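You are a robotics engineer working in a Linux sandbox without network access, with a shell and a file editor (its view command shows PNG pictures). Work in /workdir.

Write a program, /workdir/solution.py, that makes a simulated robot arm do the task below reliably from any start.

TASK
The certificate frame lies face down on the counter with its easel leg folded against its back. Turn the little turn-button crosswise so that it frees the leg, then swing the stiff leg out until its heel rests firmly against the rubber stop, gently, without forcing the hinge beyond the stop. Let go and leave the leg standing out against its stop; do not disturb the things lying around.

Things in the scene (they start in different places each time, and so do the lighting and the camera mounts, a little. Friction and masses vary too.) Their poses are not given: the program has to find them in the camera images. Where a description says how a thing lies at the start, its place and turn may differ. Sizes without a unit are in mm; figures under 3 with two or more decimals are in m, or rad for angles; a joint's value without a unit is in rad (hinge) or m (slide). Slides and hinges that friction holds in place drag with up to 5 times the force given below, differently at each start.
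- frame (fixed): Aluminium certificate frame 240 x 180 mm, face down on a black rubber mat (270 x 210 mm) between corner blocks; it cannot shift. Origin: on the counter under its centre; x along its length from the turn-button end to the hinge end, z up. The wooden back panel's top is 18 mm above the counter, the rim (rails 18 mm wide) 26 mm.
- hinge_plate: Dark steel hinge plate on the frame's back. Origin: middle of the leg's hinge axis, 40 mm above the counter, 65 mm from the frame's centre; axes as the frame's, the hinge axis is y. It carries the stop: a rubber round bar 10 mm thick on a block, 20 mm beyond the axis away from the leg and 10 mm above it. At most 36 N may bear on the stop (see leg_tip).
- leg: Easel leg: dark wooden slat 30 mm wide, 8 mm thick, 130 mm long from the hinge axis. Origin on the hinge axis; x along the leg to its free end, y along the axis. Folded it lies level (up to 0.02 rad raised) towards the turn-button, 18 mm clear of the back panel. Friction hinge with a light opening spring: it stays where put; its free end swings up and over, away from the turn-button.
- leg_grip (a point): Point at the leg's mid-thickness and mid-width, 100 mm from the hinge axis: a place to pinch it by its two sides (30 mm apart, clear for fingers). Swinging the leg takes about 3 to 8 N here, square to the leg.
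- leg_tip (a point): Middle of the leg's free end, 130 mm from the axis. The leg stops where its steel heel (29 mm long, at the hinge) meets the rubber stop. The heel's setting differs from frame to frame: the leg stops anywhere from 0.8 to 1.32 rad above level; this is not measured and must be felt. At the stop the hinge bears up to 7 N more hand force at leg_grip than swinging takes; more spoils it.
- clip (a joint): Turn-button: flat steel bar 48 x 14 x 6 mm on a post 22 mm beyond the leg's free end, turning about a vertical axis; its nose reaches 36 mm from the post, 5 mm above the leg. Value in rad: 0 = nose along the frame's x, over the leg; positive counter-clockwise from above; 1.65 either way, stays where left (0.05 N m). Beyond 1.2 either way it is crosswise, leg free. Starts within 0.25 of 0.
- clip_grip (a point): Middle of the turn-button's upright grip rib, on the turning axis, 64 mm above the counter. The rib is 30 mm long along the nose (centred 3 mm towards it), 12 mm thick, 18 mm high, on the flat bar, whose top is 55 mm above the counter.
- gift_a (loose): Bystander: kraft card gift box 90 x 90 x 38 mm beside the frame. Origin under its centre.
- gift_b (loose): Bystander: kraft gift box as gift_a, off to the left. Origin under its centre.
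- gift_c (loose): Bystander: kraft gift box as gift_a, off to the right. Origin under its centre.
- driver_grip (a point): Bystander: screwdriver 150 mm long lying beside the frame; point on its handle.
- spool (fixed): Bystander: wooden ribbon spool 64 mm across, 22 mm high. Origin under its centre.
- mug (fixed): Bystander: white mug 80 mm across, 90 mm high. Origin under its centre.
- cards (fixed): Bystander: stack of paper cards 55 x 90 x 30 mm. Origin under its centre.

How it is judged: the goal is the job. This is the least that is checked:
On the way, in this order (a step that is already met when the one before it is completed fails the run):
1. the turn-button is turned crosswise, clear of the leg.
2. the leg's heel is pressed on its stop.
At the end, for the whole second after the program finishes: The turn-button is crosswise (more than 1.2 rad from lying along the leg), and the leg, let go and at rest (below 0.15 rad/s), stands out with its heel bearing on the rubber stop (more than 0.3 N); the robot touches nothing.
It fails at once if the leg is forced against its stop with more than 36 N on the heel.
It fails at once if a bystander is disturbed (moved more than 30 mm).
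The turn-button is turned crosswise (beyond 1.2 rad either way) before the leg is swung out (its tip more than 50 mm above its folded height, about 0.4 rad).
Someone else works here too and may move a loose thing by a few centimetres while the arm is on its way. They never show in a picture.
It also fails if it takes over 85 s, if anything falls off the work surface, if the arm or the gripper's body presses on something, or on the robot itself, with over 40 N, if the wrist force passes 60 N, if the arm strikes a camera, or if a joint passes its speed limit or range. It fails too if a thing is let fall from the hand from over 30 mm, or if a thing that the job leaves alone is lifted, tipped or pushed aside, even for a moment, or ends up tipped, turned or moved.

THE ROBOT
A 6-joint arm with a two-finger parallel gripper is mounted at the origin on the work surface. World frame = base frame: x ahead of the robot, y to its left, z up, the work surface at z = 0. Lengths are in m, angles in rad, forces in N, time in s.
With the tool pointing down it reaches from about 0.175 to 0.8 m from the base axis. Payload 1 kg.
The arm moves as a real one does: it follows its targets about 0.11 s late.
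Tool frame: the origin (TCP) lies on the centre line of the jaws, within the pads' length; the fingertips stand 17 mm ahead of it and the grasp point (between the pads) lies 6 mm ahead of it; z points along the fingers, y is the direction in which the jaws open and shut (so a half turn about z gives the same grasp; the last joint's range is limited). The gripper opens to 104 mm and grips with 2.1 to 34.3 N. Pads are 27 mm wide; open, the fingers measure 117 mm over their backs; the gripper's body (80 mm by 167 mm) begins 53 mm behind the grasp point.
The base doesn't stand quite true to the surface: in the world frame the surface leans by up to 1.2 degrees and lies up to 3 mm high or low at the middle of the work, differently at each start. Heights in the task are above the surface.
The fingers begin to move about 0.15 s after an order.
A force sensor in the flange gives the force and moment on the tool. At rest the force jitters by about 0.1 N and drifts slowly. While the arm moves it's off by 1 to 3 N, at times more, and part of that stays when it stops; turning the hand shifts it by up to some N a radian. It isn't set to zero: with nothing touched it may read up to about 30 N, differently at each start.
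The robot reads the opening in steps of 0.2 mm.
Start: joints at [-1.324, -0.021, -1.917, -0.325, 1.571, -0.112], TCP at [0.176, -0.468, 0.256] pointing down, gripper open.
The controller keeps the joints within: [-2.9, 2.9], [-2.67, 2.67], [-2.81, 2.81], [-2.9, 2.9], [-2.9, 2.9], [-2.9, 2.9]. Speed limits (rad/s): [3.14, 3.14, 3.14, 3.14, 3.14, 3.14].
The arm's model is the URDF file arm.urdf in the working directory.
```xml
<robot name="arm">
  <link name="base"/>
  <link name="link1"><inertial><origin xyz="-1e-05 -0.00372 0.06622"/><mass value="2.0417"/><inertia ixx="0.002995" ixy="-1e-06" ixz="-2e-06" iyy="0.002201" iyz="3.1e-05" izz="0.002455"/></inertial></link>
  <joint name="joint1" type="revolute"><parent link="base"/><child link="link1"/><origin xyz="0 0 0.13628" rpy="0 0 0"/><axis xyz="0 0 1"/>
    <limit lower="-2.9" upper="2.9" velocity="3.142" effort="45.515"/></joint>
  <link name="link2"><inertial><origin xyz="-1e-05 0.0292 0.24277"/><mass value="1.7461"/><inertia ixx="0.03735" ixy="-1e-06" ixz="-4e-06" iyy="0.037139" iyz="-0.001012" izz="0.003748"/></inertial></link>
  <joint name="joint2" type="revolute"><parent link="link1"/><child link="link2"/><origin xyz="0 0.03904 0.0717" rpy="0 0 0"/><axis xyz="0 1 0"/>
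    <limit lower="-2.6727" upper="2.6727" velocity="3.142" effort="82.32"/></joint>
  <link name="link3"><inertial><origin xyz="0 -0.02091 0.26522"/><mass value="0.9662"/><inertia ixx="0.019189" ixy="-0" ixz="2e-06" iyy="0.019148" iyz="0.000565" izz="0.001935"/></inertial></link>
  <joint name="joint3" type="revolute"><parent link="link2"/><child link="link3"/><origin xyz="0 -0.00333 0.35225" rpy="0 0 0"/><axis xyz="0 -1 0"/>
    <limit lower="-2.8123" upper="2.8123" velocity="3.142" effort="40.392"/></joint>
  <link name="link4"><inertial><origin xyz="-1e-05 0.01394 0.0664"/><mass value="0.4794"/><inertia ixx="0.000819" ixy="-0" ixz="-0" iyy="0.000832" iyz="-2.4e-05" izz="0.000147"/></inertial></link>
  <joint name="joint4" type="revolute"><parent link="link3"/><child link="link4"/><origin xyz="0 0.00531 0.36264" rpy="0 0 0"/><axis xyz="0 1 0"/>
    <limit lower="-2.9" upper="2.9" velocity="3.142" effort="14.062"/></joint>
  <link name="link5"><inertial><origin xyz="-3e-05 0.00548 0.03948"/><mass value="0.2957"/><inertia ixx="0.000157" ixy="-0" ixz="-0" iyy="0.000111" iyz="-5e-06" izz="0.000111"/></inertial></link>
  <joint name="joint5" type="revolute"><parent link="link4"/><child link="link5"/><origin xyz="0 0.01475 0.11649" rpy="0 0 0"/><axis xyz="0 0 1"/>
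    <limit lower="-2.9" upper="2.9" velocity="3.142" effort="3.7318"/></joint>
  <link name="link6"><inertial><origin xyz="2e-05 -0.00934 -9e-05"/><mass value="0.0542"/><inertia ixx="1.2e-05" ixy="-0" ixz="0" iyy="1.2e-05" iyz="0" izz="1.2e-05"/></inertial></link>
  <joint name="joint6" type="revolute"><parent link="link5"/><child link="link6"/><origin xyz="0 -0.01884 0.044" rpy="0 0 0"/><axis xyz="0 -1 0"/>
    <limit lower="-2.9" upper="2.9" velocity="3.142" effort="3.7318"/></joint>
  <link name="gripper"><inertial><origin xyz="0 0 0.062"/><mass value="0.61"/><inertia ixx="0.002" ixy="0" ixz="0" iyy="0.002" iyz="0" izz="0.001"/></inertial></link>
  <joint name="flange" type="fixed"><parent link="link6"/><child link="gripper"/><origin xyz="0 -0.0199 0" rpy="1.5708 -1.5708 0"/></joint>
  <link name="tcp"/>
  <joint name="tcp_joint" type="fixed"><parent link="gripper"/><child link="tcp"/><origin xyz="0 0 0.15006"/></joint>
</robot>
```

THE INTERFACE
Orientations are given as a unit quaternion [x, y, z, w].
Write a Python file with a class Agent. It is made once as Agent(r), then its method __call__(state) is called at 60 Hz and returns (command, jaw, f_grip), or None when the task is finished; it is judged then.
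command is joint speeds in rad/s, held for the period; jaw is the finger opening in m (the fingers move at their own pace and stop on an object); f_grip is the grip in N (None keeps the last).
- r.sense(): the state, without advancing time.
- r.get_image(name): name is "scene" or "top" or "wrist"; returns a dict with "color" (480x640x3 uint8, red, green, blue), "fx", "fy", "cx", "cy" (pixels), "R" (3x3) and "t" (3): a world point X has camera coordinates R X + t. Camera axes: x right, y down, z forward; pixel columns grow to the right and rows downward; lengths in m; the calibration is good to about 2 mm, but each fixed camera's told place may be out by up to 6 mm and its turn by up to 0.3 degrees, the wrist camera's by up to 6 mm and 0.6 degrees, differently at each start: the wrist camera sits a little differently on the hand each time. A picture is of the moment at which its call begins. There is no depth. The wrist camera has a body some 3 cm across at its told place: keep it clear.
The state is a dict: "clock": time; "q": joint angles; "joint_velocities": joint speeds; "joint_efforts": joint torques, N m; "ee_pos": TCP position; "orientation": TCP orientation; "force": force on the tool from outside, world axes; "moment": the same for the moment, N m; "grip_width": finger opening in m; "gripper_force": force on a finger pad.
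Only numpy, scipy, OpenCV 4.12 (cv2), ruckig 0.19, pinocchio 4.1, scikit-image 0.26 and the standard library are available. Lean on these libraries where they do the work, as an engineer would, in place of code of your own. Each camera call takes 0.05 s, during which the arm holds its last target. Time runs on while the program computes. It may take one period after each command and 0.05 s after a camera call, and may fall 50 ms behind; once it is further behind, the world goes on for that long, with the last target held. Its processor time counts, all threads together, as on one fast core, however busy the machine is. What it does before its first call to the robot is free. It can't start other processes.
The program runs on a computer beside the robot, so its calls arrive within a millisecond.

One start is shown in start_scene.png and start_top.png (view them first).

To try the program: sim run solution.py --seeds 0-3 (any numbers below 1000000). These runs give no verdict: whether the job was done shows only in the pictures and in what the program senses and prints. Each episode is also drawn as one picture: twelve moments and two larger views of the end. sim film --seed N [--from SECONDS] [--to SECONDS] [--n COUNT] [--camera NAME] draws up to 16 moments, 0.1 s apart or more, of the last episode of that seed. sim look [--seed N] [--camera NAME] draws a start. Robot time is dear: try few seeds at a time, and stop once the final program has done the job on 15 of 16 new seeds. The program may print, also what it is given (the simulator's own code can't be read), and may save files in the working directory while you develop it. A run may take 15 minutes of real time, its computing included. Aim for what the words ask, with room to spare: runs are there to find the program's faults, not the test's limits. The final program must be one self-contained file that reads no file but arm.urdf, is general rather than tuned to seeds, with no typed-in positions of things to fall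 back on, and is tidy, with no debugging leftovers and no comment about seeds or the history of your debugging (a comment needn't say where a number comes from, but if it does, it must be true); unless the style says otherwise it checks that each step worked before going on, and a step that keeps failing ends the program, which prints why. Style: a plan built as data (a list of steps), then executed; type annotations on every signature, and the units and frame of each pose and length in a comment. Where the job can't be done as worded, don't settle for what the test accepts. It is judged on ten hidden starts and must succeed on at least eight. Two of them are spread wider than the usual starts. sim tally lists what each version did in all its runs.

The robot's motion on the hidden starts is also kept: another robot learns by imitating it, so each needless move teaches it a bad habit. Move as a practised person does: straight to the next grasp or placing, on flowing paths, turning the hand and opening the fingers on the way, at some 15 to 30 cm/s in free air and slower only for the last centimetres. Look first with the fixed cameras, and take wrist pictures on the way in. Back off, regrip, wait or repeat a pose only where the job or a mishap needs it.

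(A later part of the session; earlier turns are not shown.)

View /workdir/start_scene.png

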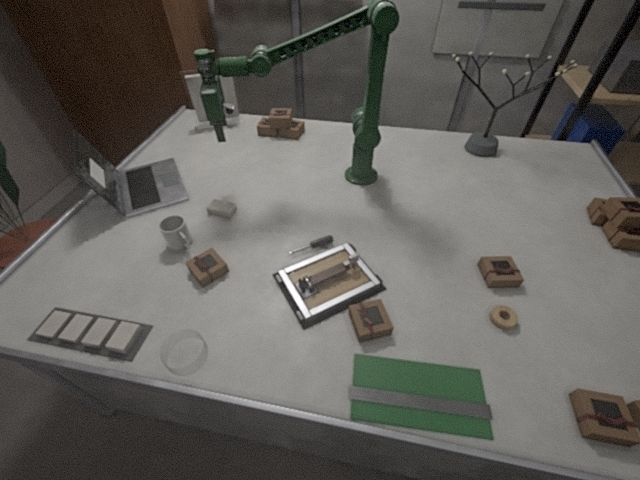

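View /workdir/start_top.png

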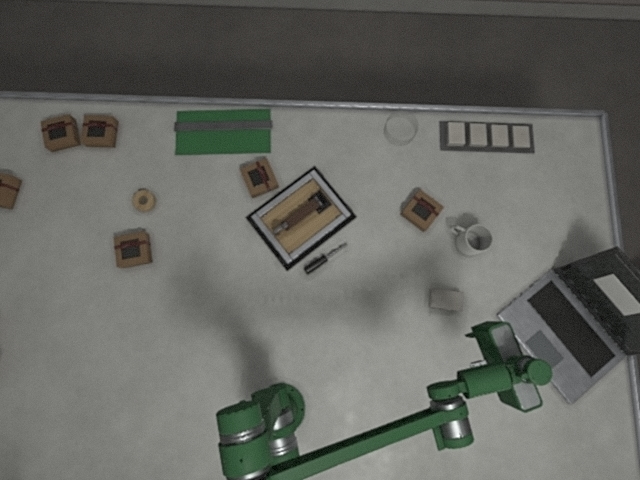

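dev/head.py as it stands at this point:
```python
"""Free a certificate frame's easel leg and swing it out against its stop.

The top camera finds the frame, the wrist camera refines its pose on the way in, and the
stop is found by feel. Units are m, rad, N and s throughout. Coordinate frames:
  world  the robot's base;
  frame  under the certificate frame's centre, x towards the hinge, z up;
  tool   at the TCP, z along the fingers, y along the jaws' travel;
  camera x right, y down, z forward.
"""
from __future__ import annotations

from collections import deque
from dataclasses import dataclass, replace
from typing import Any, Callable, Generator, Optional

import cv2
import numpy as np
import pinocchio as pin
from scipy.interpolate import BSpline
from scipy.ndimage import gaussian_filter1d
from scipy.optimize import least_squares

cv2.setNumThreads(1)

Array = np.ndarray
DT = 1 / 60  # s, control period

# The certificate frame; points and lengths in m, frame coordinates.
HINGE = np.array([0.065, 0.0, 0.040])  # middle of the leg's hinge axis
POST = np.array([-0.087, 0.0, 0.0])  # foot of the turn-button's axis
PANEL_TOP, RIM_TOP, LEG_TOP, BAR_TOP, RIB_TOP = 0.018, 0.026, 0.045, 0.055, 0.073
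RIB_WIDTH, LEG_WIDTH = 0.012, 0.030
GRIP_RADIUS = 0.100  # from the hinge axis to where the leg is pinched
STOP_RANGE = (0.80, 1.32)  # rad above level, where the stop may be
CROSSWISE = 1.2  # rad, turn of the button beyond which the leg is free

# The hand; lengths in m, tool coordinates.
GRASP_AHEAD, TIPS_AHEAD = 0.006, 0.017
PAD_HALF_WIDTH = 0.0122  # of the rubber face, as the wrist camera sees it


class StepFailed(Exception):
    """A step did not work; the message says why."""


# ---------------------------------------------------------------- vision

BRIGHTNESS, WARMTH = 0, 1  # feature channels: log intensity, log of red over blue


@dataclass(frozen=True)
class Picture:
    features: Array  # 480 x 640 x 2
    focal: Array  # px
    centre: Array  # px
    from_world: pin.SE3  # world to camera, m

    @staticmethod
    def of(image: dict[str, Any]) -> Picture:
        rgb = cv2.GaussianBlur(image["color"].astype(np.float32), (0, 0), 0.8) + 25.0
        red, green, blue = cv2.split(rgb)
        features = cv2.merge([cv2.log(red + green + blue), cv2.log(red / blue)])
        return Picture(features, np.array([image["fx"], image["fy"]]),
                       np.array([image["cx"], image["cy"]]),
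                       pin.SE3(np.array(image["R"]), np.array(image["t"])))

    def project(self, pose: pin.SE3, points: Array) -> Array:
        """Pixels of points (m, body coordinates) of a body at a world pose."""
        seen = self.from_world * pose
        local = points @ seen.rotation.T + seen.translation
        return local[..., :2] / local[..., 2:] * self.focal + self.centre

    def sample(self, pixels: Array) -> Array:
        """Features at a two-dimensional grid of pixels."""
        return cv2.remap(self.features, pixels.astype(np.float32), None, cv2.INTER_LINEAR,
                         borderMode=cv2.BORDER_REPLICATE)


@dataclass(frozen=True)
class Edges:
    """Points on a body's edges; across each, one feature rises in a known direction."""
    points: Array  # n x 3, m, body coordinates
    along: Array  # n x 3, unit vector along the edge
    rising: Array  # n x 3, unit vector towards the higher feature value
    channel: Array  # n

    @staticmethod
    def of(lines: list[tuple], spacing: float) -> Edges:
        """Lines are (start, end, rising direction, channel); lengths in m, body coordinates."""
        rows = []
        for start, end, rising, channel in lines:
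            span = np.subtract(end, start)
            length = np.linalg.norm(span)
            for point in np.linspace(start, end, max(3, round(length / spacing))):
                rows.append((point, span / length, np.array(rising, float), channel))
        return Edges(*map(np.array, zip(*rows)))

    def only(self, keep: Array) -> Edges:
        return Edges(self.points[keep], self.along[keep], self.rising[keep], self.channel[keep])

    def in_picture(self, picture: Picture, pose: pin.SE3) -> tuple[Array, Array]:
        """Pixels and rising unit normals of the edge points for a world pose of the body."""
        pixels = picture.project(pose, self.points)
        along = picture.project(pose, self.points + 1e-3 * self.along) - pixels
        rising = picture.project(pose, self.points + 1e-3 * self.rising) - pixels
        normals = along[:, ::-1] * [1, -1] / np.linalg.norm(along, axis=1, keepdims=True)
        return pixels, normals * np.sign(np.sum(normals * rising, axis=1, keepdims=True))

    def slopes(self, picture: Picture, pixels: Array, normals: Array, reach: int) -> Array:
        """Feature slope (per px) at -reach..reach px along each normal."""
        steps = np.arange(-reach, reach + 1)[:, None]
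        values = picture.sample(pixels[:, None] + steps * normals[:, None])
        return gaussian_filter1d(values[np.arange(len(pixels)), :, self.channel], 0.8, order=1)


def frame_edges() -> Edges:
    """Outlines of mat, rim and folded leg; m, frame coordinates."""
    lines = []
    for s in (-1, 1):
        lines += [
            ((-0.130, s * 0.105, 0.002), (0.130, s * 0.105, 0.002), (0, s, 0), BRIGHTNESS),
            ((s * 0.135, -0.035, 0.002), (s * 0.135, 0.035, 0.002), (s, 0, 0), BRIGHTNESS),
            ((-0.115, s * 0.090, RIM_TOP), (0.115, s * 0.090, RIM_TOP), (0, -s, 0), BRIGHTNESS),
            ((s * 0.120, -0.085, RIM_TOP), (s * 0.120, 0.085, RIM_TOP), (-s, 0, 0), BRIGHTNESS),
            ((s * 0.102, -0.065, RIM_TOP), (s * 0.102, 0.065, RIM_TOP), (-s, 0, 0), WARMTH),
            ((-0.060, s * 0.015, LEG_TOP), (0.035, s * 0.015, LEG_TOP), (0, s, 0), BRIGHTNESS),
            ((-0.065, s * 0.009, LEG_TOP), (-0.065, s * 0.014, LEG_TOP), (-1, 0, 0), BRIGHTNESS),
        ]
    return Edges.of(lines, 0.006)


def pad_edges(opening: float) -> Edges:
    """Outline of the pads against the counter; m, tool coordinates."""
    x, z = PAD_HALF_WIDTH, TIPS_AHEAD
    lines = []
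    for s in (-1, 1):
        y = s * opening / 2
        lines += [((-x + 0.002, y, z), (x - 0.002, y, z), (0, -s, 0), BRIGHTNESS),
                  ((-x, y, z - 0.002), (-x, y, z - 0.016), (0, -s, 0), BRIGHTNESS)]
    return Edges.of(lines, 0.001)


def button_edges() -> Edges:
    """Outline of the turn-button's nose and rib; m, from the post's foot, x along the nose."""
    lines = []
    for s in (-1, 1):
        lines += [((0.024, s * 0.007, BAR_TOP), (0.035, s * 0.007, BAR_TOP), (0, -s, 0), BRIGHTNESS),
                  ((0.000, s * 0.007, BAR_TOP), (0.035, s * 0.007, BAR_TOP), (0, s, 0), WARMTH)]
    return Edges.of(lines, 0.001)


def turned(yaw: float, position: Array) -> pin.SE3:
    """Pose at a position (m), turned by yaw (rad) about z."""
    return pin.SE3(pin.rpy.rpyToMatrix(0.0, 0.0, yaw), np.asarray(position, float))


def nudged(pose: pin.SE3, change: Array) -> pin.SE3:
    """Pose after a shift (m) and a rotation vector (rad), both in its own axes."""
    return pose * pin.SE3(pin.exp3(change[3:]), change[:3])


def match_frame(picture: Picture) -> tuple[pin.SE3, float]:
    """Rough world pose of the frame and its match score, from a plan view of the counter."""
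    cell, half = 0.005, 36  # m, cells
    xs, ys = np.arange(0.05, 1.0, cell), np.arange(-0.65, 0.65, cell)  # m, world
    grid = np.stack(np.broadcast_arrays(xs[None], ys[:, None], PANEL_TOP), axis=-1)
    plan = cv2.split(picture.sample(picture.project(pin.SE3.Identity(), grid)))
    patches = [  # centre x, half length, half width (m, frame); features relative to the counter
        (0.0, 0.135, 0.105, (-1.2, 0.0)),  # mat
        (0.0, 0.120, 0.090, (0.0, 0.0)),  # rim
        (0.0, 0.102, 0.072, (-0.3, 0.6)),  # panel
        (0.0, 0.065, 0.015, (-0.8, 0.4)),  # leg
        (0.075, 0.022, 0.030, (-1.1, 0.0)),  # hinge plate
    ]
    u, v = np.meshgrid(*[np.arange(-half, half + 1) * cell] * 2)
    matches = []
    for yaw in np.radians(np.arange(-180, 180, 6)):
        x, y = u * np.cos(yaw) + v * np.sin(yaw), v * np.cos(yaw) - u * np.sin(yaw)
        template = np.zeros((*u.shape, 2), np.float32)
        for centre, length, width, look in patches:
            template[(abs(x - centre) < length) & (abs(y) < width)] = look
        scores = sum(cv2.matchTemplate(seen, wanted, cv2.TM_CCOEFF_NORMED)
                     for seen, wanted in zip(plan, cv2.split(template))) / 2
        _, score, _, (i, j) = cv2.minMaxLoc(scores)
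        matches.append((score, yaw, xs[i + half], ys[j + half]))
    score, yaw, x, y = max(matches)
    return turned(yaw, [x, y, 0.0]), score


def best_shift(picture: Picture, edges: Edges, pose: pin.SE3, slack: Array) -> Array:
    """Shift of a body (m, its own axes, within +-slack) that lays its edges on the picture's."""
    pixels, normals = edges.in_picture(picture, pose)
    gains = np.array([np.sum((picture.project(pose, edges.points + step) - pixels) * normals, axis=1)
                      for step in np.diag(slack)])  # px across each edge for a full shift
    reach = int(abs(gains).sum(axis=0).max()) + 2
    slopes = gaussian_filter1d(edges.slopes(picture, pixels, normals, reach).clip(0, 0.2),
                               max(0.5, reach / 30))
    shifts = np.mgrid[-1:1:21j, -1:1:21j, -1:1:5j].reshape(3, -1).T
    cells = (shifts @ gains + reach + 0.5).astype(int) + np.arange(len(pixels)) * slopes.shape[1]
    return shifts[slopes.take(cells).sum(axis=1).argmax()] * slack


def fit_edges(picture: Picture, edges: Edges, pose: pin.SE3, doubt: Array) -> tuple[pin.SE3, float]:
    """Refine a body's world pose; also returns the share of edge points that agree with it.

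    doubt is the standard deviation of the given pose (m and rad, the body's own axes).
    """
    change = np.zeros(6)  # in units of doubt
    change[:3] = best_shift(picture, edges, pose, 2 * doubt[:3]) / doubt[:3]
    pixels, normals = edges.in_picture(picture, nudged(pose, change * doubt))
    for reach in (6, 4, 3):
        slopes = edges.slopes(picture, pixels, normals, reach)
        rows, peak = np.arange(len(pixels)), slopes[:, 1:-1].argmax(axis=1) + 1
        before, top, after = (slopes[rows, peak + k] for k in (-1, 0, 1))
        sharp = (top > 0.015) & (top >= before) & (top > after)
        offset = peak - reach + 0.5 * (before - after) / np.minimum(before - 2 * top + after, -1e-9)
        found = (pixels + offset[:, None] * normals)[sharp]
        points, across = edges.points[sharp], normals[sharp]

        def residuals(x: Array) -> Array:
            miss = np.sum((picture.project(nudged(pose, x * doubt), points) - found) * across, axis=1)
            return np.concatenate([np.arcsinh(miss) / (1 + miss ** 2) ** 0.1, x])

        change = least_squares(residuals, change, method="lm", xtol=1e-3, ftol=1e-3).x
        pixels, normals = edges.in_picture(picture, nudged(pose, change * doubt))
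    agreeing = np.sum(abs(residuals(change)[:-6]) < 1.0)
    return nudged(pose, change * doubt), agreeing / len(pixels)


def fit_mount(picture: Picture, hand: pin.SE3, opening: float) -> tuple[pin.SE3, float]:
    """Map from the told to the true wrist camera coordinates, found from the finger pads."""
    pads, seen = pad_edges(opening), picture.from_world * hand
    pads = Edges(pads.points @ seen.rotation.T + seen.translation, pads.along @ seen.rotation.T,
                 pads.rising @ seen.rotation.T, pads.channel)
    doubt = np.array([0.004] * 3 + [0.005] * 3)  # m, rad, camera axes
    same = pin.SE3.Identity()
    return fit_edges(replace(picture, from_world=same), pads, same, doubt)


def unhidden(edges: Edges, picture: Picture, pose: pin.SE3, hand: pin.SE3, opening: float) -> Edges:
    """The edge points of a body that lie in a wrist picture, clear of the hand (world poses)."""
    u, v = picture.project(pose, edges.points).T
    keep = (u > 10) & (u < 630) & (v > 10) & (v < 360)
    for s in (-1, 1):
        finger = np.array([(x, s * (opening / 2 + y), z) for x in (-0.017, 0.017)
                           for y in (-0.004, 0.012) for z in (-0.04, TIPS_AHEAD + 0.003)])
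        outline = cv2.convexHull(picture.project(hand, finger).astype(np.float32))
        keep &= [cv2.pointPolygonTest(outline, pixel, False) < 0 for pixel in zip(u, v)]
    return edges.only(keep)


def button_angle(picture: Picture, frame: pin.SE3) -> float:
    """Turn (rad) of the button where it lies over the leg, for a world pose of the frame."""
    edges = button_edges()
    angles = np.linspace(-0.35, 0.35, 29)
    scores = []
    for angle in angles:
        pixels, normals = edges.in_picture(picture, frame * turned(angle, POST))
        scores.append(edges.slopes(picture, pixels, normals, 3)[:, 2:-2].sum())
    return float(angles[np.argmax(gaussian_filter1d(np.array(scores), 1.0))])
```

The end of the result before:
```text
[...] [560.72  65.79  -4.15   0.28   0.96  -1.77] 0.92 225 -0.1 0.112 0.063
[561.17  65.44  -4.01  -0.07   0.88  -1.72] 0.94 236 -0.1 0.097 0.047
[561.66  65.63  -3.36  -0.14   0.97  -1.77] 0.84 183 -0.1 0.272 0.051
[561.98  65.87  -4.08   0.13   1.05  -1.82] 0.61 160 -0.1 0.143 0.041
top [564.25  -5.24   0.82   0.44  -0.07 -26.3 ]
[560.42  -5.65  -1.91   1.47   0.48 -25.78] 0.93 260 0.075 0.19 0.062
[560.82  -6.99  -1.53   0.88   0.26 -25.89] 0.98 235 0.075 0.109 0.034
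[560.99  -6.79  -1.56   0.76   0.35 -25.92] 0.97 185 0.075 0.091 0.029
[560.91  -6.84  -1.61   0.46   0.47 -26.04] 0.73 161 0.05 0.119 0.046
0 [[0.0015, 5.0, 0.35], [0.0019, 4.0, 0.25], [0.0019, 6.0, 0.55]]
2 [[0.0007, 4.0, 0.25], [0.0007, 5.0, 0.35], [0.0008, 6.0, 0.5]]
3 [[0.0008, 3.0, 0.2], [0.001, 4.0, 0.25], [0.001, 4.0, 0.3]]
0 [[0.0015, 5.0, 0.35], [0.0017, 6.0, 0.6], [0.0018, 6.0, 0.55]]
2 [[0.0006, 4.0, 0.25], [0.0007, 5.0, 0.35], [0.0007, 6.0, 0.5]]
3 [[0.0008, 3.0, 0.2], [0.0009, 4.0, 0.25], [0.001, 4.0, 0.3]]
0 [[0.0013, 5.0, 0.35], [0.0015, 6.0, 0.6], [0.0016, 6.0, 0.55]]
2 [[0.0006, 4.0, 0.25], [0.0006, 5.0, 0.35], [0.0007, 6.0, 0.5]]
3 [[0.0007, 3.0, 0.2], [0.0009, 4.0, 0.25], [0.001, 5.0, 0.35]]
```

```bash
cd /workdir; python - <<'E'
s=open('dev/head.py').read()
s=s.replace("""    cells = (shifts @ gains + reach + 0.5).astype(int) + np.arange(len(pixels)) * slopes.shape[1]
""","""    cells = (np.einsum("sk,kn->sn", shifts, gains) + reach + 0.5).astype(int)
    cells += np.arange(len(pixels)) * slopes.shape[1]
""")
open('dev/head.py','w').write(s)
E
python dev/vt.py | tail -5
cat > dev/tail.py <<'E'


# ---------------------------------------------------------------- arm

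Motion = Generator[None, None, None]  # advances by one control period per yield


class Arm:
    """Tracks a TCP pose with joint speeds and reports what the hand feels."""

    def __init__(self) -> None:
        self.model = pin.buildModelFromUrdf("arm.urdf")
        self.data = self.model.createData()
        self.tcp = self.model.getFrameId("tcp")
        self.state: dict[str, Any] = {}
        self.jaw, self.grip = 0.104, 15.0  # m, N
        self.touching = False  # True while the hand holds something

    def start(self, state: dict[str, Any]) -> None:
        self.state = state
        self.wanted = np.array(state["q"])  # rad, joints for the wanted pose
        self.sent = self.wanted.copy()  # rad, integral of the speeds sent
        self.expected = self.wanted.copy()  # rad, the wanted joints after the servo's lag
        self.history = deque([self.wanted] * 4, maxlen=4)
        self.trim = np.zeros(6)  # rad, makes up for sag and joint friction
        self.tare()

    @property
    def hand(self) -> pin.SE3:
        """Measured world pose of the TCP."""
        return hand_pose(self.state)

    @property
    def opening(self) -> float:
        return float(self.state["grip_width"])

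    def tare(self) -> None:
        """Zero the force sensor; its offset turns with the tool."""
        self.offset = self.hand.rotation.T @ self.state["force"]

    def force(self) -> Array:
        """Force on the hand since the last tare; N, world axes."""
        return self.state["force"] - self.hand.rotation @ self.offset

    def aim(self, pose: pin.SE3) -> None:
        """Set the wanted world pose of the TCP, which must be close to the last one."""
        q = self.wanted
        for _ in range(3):
            jacobian = pin.computeFrameJacobian(self.model, self.data, q, self.tcp, pin.LOCAL)
            pin.framesForwardKinematics(self.model, self.data, q)
            error = pin.log6(self.data.oMf[self.tcp].actInv(pose)).vector
            q = q + np.linalg.solve(jacobian.T @ jacobian + 1e-6 * np.eye(6), jacobian.T @ error)
        if np.any(abs(q) > self.model.upperPositionLimit - 0.05) or abs(error).max() > 0.003:
            raise StepFailed("the pose is out of the arm's reach")
        self.wanted = q

    def speeds(self) -> Array:
        """Joint speeds (rad/s) for the coming period."""
        self.expected += 0.27 * (self.history[0] - self.expected)
        if not self.touching:
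            self.trim += 2.0 * DT * (self.expected - self.state["q"]).clip(-0.005, 0.005)
        self.history.append(self.wanted)
        speeds = (self.wanted + self.trim - self.sent) / DT
        speeds /= max(1.0, abs(speeds).max() / 2.5)
        self.sent += speeds * DT
        return speeds


def hand_pose(state: dict[str, Any]) -> pin.SE3:
    """World pose of the TCP in a robot state."""
    return pin.XYZQUATToSE3(np.concatenate([state["ee_pos"], state["orientation"]]))


def ease(share: float) -> float:
    """Smooth rise from 0 to 1."""
    share = min(max(share, 0.0), 1.0)
    return share ** 2 * (3 - 2 * share)


def timed_curve(controls: list[Array], speed: float, acceleration: float) -> tuple[Array, Array]:
    """One point per period along a spline from rest to rest, and the length left after each.

    Control points and lengths are in m, the top speed in m/s, the acceleration in m/s^2.
    """
    degree = min(3, len(controls) - 1)
    knots = np.r_[[0.0] * degree, np.linspace(0, 1, len(controls) - degree + 1), [1.0] * degree]
    points = BSpline(knots, np.array(controls), degree)(np.linspace(0, 1, 300))
    lengths = np.r_[0.0, np.linalg.norm(np.diff(points, axis=0), axis=1).cumsum()]
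    left = lengths[-1] - lengths
    limit = np.minimum(np.sqrt(2 * acceleration * np.minimum(lengths, left)), speed)
    limit = np.minimum(limit, 0.04 + 2.0 * left)  # slower for the last centimetres
    times = np.r_[0.0, (np.diff(lengths) * 2 / (limit[1:] + limit[:-1] + 1e-9)).cumsum()]
    ticks = np.arange(-4, times[-1] / DT + 5) * DT
    travelled = gaussian_filter1d(np.interp(ticks, times, lengths), 2.0, mode="nearest")
    path = np.array([np.interp(travelled, lengths, axis) for axis in points.T]).T
    return path, lengths[-1] - travelled


# ---------------------------------------------------------------- the job

DOWN = np.diag([1.0, -1.0, -1.0])  # tool axes in the frame's: fingers down, jaws across the leg
UP = np.array([0.0, 0.0, 1.0])
RIB_GRASP = POST + (BAR_TOP + 0.004 + TIPS_AHEAD - GRASP_AHEAD) * UP  # m, frame; tips above the bar


def on_leg(angle: float, radius: float = GRIP_RADIUS) -> Array:
    """Point (m, frame coordinates) on the leg's centre line when it is raised by angle (rad)."""
    return HINGE + radius * np.array([-np.cos(angle), 0.0, np.sin(angle)])


class Job:
    """The actions of the plan. Hand targets are the grasp point (m) and the hand's turn about
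    the vertical (rad), both in frame coordinates."""

    def __init__(self, robot: Any, arm: Arm) -> None:
        self.robot, self.arm = robot, arm
        self.edges = frame_edges()
        self.frame = pin.SE3.Identity()  # world pose, best estimate
        self.followed = [self.frame, self.frame]  # the estimate, smoothed once and twice
        self.mount = pin.SE3.Identity()  # told to true wrist camera coordinates
        self.button = 0.0  # rad
        self.point, self.yaw = np.zeros(3), 0.0  # the hand's present target

    def grasp_point(self) -> Array:
        """Measured grasp point; m, frame coordinates."""
        return self.frame.actInv(self.arm.hand.act(GRASP_AHEAD * UP))

    def hand_yaw(self) -> float:
        """Measured turn of the hand; rad, frame coordinates."""
        x, y, _ = self.frame.rotation.T @ self.arm.hand.rotation[:, 0]
        return float(np.arctan2(y, x))

    def force(self) -> Array:
        """Force on the hand; N, frame axes."""
        return self.frame.rotation.T @ self.arm.force()

    def move(self, point: Array, yaw: float) -> Motion:
        """Aim the hand for one period, easing in any new estimate of the frame's pose."""
        self.point, self.yaw = point, yaw
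        self.followed[0] = pin.SE3.Interpolate(self.followed[0], self.frame, 0.15)
        self.followed[1] = pin.SE3.Interpolate(self.followed[1], self.followed[0], 0.15)
        self.arm.aim(self.followed[1] * turned(yaw, point) * pin.SE3(DOWN, GRASP_AHEAD * UP))
        yield

    def hold(self, seconds: float) -> Motion:
        for _ in range(round(seconds / DT)):
            yield from self.move(self.point, self.yaw)

    def locate(self) -> Motion:
        image, wrist = self.robot.get_image("top"), self.robot.get_image("wrist")
        self.mount, share = fit_mount(Picture.of(wrist), self.arm.hand, self.arm.opening)
        picture = Picture.of(image)
        pose, score = match_frame(picture)
        self.frame, share = fit_edges(picture, self.edges, pose, np.array([.008, .008, .002, .004, .004, .05]))
        self.followed = [self.frame, self.frame]
        self.point, self.yaw = self.grasp_point(), self.hand_yaw()
        yield

    def look(self, doubt: float) -> None:
        state = self.robot.sense()
        picture = Picture.of(self.robot.get_image("wrist"))
        picture = replace(picture, from_world=self.mount * picture.from_world)
        edges = unhidden(self.edges, picture, self.frame, hand_pose(state), state["grip_width"])
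        pose, share = fit_edges(picture, edges, self.frame, np.array([doubt, doubt, doubt / 2, .006, .006, .02]))
        self.frame = pose
        self.button = button_angle(picture, pose)
        print("look", (self.frame.translation*1000).round(1), share, self.button)

    def reach_button(self) -> Motion:
        self.arm.jaw = 0.044
        start, start_yaw = self.point, self.yaw
        over = RIB_GRASP + 0.15 * UP
        path, left = timed_curve([start, (start + over) / 2, over, RIB_GRASP + 0.08 * UP, RIB_GRASP], 0.3, 0.6)
        looks = [(0.13, 0.008), (0.075, 0.003)]
        button = 0.0
        for point, rest in zip(path, left):
            if looks and rest < looks[0][0]:
                self.look(looks.pop(0)[1])
                self.arm.tare()
            button += 0.1 * (self.button - button)
            yield from self.move(point, button + start_yaw * ease((rest - 0.1) / (left[0] - 0.1)))

    def pinch(self, width: float, grip: float) -> Motion:
        self.arm.touching = True
        self.arm.jaw, self.arm.grip = 0.0, grip
        yield from self.hold(1.0)
        print("pinch", self.arm.opening, self.force(), self.grasp_point())

    def turn(self) -> Motion:
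        start, goal = self.yaw, np.copysign(1.5, self.button)
        for share in np.linspace(0, 1, 70):
            yield from self.move(self.point, start + (goal - start) * ease(share))
        yield from self.hold(0.2)
        print("turn", self.arm.opening, self.force(), self.grasp_point(), self.hand_yaw())

    def release(self, width: float) -> Motion:
        self.arm.jaw = width
        yield from self.hold(0.6)
        self.arm.touching = False

    def reach_leg(self) -> Motion:
        goal, start_yaw = on_leg(0.0), self.yaw
        path, left = timed_curve([self.point, self.point + 0.04 * UP, goal + 0.07 * UP, goal], 0.2, 0.5)
        for point, rest in zip(path, left):
            yield from self.move(point, start_yaw * ease((rest - 0.03) / (left[0] - 0.035)))
        yield from self.hold(0.3)
        self.arm.tare()

    def swing(self) -> Motion:
        angle, speed = 0.0, 0.0
        pulls = []
        while angle < 1.5:
            speed += np.clip((0.6 if angle < 0.55 else 0.12) - speed, -1.5 * DT, 1.5 * DT)
            angle += speed * DT
            yield from self.move(on_leg(angle), 0.0)
            x, _, z = self.grasp_point() - HINGE
            seen = np.arctan2(z, -x)
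            pull = -self.force() @ [np.sin(seen), 0, np.cos(seen)]
            pulls.append(pull)
            if seen < 0.75:
                base = np.median(pulls[-20:])
            elif np.mean(pulls[-3:]) > base + 3.0:
                break
        print("stop", angle, seen, base, pull)
        yield from self.hold(0.6)

    def leave(self) -> Motion:
        path, _ = timed_curve([self.point, self.point + 0.07 * UP], 0.2, 0.5)
        for point in path:
            yield from self.move(point, self.yaw)

    def run(self) -> Motion:
        for self.name, m in enumerate([self.locate(), self.reach_button(), self.pinch(.012, 15), self.turn(), self.release(.056), self.reach_leg(), self.pinch(.03, 18), self.swing(), self.release(.056), self.leave()]):
            yield from m


class Agent:
    def __init__(self, r: Any) -> None:
        self.arm = Arm()
        self.job = Job(r, self.arm)
        self.motion: Optional[Motion] = None

    def __call__(self, state: dict[str, Any]) -> Optional[tuple[Array, float, float]]:
        if self.motion is None:
            self.arm.start(state)
            self.motion = self.job.run()
        self.arm.state = state
        try:
            next(self.motion)
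        except StopIteration:
            return None
        return self.arm.speeds(), self.arm.jaw, self.arm.grip
E
cat > dev/logger.py <<'E'


import pickle as _pk
_A = Agent
class _R:
    def __init__(s, r): s.r = r; s.ims = []
    def sense(s): return s.r.sense()
    def get_image(s, n):
        st = s.r.sense(); im = s.r.get_image(n); s.ims.append((n, st, im)); return im
class Agent(_A):
    def __init__(s, r):
        s._r = _R(r); super().__init__(s._r); s._log = []
    def __call__(s, st):
        out = super().__call__(st); j = s.job
        s._log.append(dict(st=st, name=getattr(j, 'name', ''), point=j.point.copy(), yaw=j.yaw, gp=j.grasp_point(), F=j.force(), frame=j.frame.homogeneous.copy(), cmd=None if out is None else out[0], trim=s.arm.trim.copy()))
        if out is None:
            s._r.get_image('wrist'); s._r.get_image('scene')
            import time
            _pk.dump(dict(log=s._log, ims=s._r.ims), open('data/run_%d_%.0f_%.0f.pkl' % (time.time(), *(j.frame.translation[:2] * 1000)), 'wb'))
        return out
E
cat dev/head.py dev/tail.py dev/logger.py > dev/try1.py; sim run dev/try1.py --seeds 0-1
```

```text
top [564.25  -5.24   0.82   0.44  -0.07 -26.3 ]
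[560.42  -5.65  -1.91   1.47   0.48 -25.78] 0.93 260 0.075 0.032 0.008
[560.82  -6.99  -1.53   0.88   0.26 -25.89] 0.98 235 0.075 0.028 0.011
[560.99  -6.79  -1.56   0.76   0.35 -25.92] 0.97 185 0.075 0.03 0.011
[560.91  -6.84  -1.61   0.46   0.47 -26.04] 0.73 161 0.05 0.031 0.009
seed 0: ran (20.1 s, 0.08 s of it while the program computed)
  peaks (forces smoothed over 0.04 s; joint_speed as a share of its limit): {'wrist_N': 14.32, 'joint_speed': 0.8}
  printed:
    look [513.2 207.5   3.5] 0.9577464788732394 -0.07500000000000001
    look [513.7 207.3   3.6] 0.9382022471910112 -0.07500000000000001
    pinch 0.012045 [-2.42757293  4.84963372  3.6498054 ] [-8.68864499e-02 -8.98774581e-05  6.92734838e-02]
    turn 0.012045 [1.45169963 8.20845761 4.40474865] [-0.08719004 -0.00050975  0.0692137 ] -1.4908446886948783
    pinch 0.029784 [ 4.31382899 -2.01513317 -2.21325444] [-0.0346728  -0.00015123  0.03933932]
    stop 1.317833333333334 1.297430865853413 7.732356403766561 10.994484600690498
seed 1: ran (18.0 s, 0.13 s of it while the program computed)
  peaks (forces smoothed over 0.04 s; joint_speed as a share of its limit): {'wrist_N': 16.78, 'joint_speed': 0.8}
  printed:
    look [561.4  65.9  -3.7] 0.877906976744186 -0.1
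    look [561.7  65.7  -3.7] 0.8287292817679558 -0.1
    pinch 0.012045 [ 4.49271639  4.11460561 -2.35469534] [-0.08630454 -0.00012206  0.06972581]
    turn 0.012045 [-5.54317244 -7.17113206 10.5041418 ] [-0.08709592 -0.00099267  0.06955048] -1.495197649242061
    pinch 0.029784 [ 0.5083943   0.21446368 -0.19335274] [-0.03488172 -0.0001789   0.03912604]
    stop 1.0838333333333339 1.0602441715265385 7.891827217418408 11.293880769792178
seed 0 drawn, picture: /workdir/pics/film_11_0.png
seed 1 drawn, picture: /workdir/pics/film_11_1.png
2 run
```

```bash
cd /workdir; cat > dev/plot.py <<'E'
import pickle,glob,sys,numpy as np,cv2
def panel(t,Y,lab,W=950,H=230,marks=()):
    I=np.full((H,W,3),255,np.uint8);Y=np.array(Y);lo,hi=Y.min(),Y.max();hi+=1e-9
    st=10**np.floor(np.log10((hi-lo)/2.5));st*=2 if (hi-lo)/st>10 else 1
    fx=lambda x:(x-t[0])/(t[-1]-t[0])*(W-50)+45;fy=lambda y:H-15-(y-lo)/(hi-lo)*(H-30)
    for y in np.arange(np.ceil(lo/st)*st,hi,st): cv2.line(I,(45,int(fy(y))),(W,int(fy(y))),(225,)*3);cv2.putText(I,'%.3g'%(round(y,6)),(0,int(fy(y))+4),0,.35,(0,0,0))
    for x in np.arange(np.ceil(t[0]),t[-1]): cv2.line(I,(int(fx(x)),0),(int(fx(x)),H),(225,)*3);cv2.putText(I,'%d'%x,(int(fx(x)),H-2),0,.35,(0,0,0))
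    for m in marks: cv2.line(I,(int(fx(m)),0),(int(fx(m)),H),(120,)*3)
    for y,c in zip(Y,[(0,0,255),(0,160,0),(255,0,0),(0,0,0),(200,0,200),(0,160,200)]): cv2.polylines(I,[np.c_[fx(t),fy(y)].astype(np.int32)],False,c,1,cv2.LINE_AA)
    cv2.putText(I,lab,(50,12),0,.45,(0,0,0));return I
if __name__=='__main__':
  cols=[]
  for f in sorted(glob.glob('data/run_*'))[-int(sys.argv[1]):][:2]:
    L=pickle.load(open(f,'rb'))['log'][1:-1];g=lambda k:np.array([l[k] for l in L]);s=lambda k:np.array([l['st'][k] for l in L]);t=s('clock')
    n=g('name');mk=t[1:][n[1:]!=n[:-1]];gp=g('gp');F=g('F');r=gp-[.065,0,.04];a=np.arctan2(r[:,2],-r[:,0])
    pull=-(F[:,0]*np.sin(a)+F[:,2]*np.cos(a));rad=-F[:,0]*np.cos(a)+F[:,2]*np.sin(a)
    Rf=g('frame')[-1][:3,:3];i0=np.argmax((s('grip_width')<.04)&(gp[:,0]>-.05))-15
    M=(s('moment')-s('moment')[i0])@Rf
    tau=-(M[:,1]+np.cross(r+[0,0,.156],F)[:,1]);tau2=-(M[:,1]+np.cross(r+[0,0,.006],F)[:,1]);k=slice(i0,None)
    v=np.linalg.norm(np.gradient(s('ee_pos'),t,axis=0),axis=1)
    cols.append(cv2.vconcat([panel(t,F.T,f+' F',marks=mk),panel(t,[v,s('grip_width'),s('gripper_force')/100],'speed,width,gf',marks=mk),panel(t,g('cmd').T,'cmd',marks=mk),
      panel(t[k],[pull[k],rad[k],tau[k]*10,a[k]*10],'pull,radial,tau(flange)*10,angle*10'),panel(t[k],M[k].T,'M'),panel(t[k],((gp-g('point'))[k]*1000).T,'gp-point')]))
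  cv2.imwrite('z.png',cv2.hconcat(cols))
E
python dev/plot.py 2
```

View /workdir/z.png

View /workdir/pics/film_11_0.png

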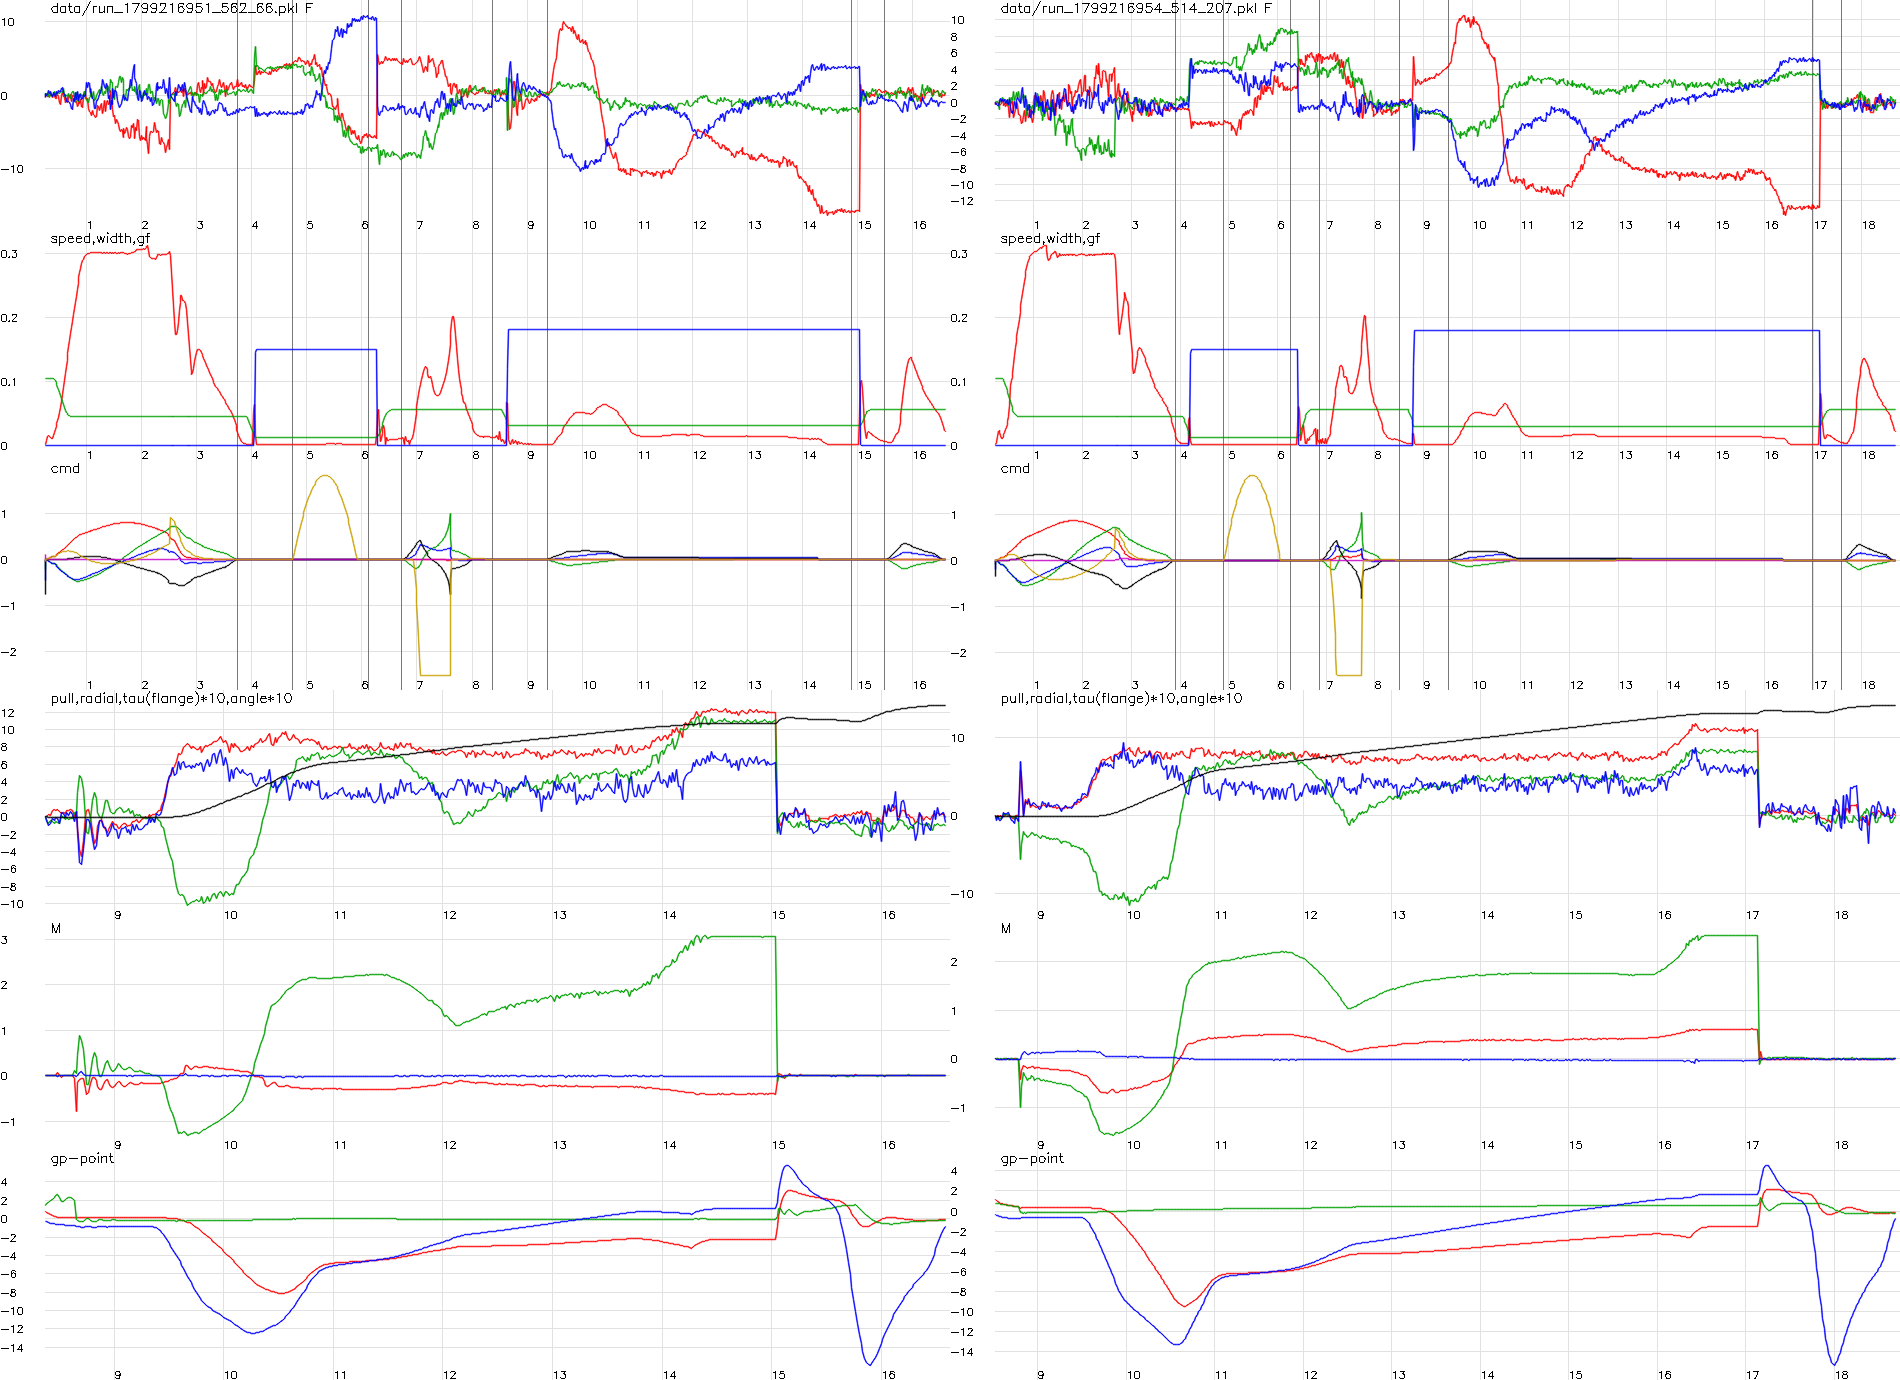

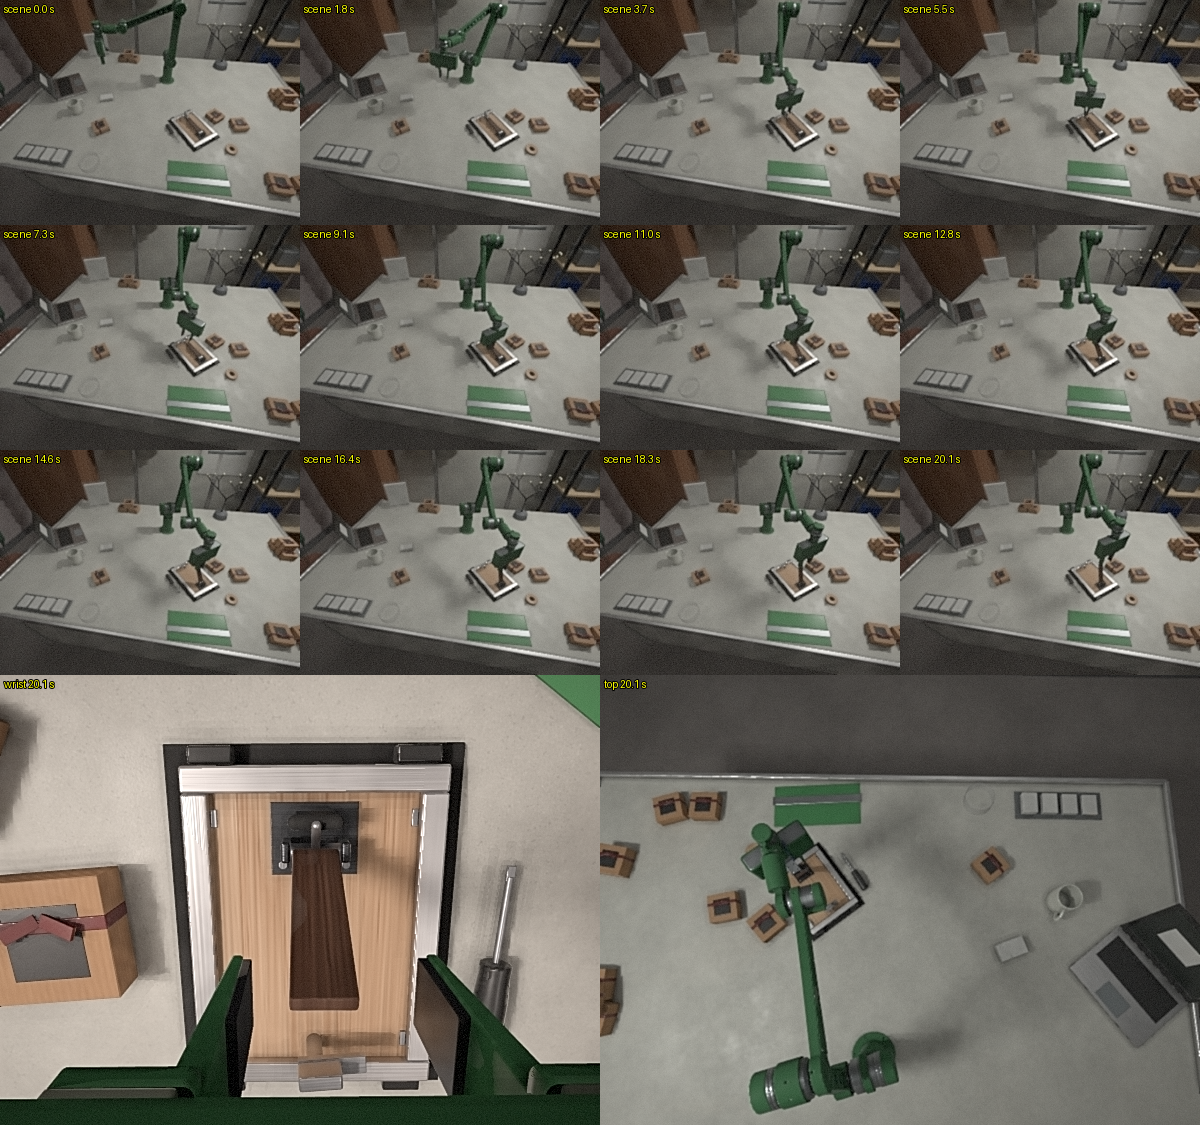

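```bash
cd /workdir; cat > dev/an.py <<'E'
import pickle,glob,sys,numpy as np,cv2
from plot import panel
from scipy.ndimage import uniform_filter1d as uf
cols=[]
for f in sorted(glob.glob('data/run_*'))[-2:]:
    L=pickle.load(open(f,'rb'))['log'][1:-1];g=lambda k:np.array([l[k] for l in L]);s=lambda k:np.array([l['st'][k] for l in L]);t=s('clock')
    n=g('name');gp=g('gp');r=gp-[.065,0,.04];a=np.arctan2(r[:,2],-r[:,0])
    Rf=g('frame')[-1][:3,:3];i0=np.argmax((s('grip_width')<.04)&(gp[:,0]>-.05))-5
    M=(s('moment')-s('moment')[i0-15:i0].mean(0))@Rf;F=(s('force')-s('force')[i0-15:i0].mean(0))@Rf
    pull=-(F[:,0]*np.sin(a)+F[:,2]*np.cos(a))
    tau0=-(M[:,1]+np.cross(r,F)[:,1]);k=(n==7)&(a>.1)&(a<.95)
    c=np.linalg.lstsq(np.c_[F[k,0],np.ones(k.sum()),a[k]],tau0[k],rcond=None)[0];print(c)
    k2=(n==7)|(n==6);print('Mx/Fy',np.linalg.lstsq(np.c_[F[k2,1],F[k2,2]],M[k2,0],rcond=None)[0])
    k=slice(i0,None);T=[(tau0-l*F[:,0])*10 for l in(.156,.176,c[0])]
    cols.append(cv2.vconcat([panel(t[k],[uf(x,8)[k] for x in T+[pull]],'tau .156 .176 fit; pull',H=450),panel(t[k],[a[k],np.linalg.norm(r[k],axis=1)*10],'a,r',H=300),panel(t[k],(s('joint_efforts')-s('joint_efforts')[i0])[k].T,'eff',H=300)]))
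cv2.imwrite('z.png',cv2.hconcat(cols))
E
python dev/an.py
```

View /workdir/z.png

```bash
cd /workdir; sim film --seed 1 --from 8.5 --to 16.5 --n 12 --camera wrist
```

```text
[ 0.16742517  0.57442795 -0.12980292]
Mx/Fy [ 0.16348319 -0.00103458]
[ 0.16811925  0.6911317  -0.2003915 ]
Mx/Fy [0.160768   0.00919458]
```

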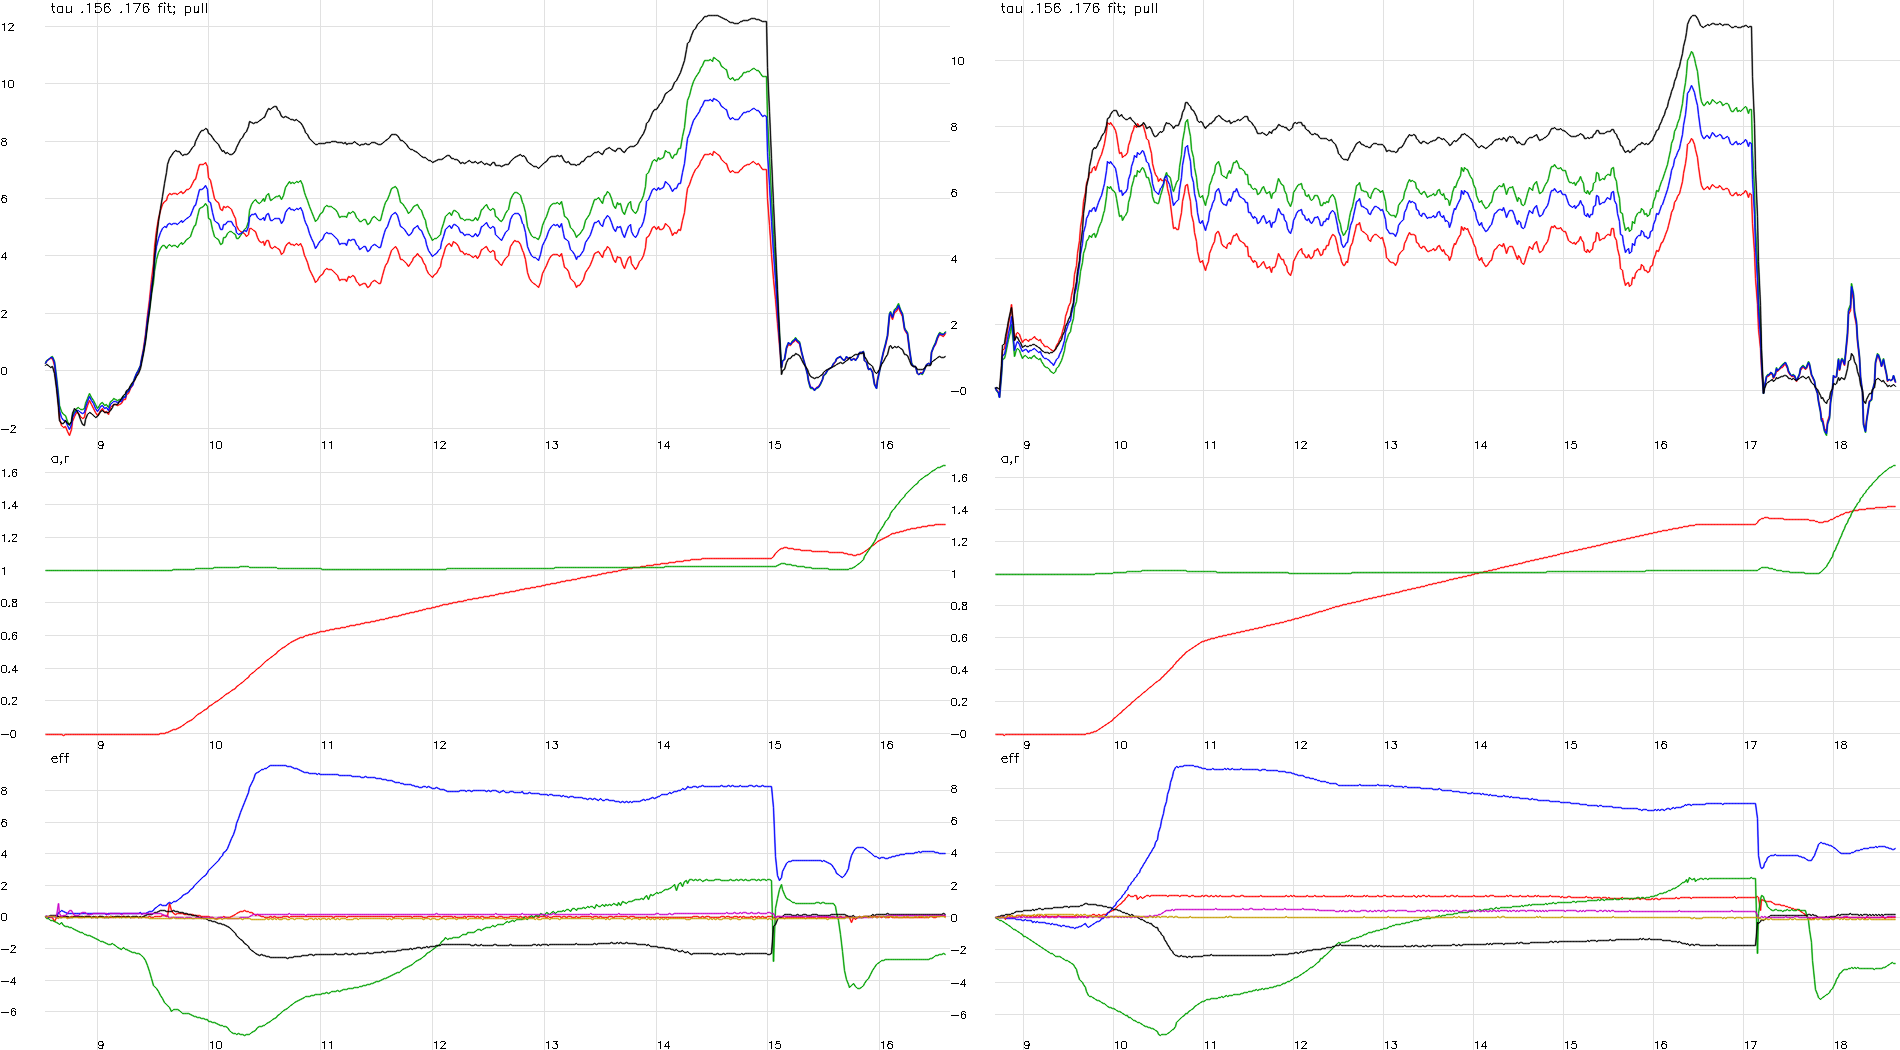

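```text
picture: /workdir/pics/part_0_1.png
```

View /workdir/pics/part_0_1.png

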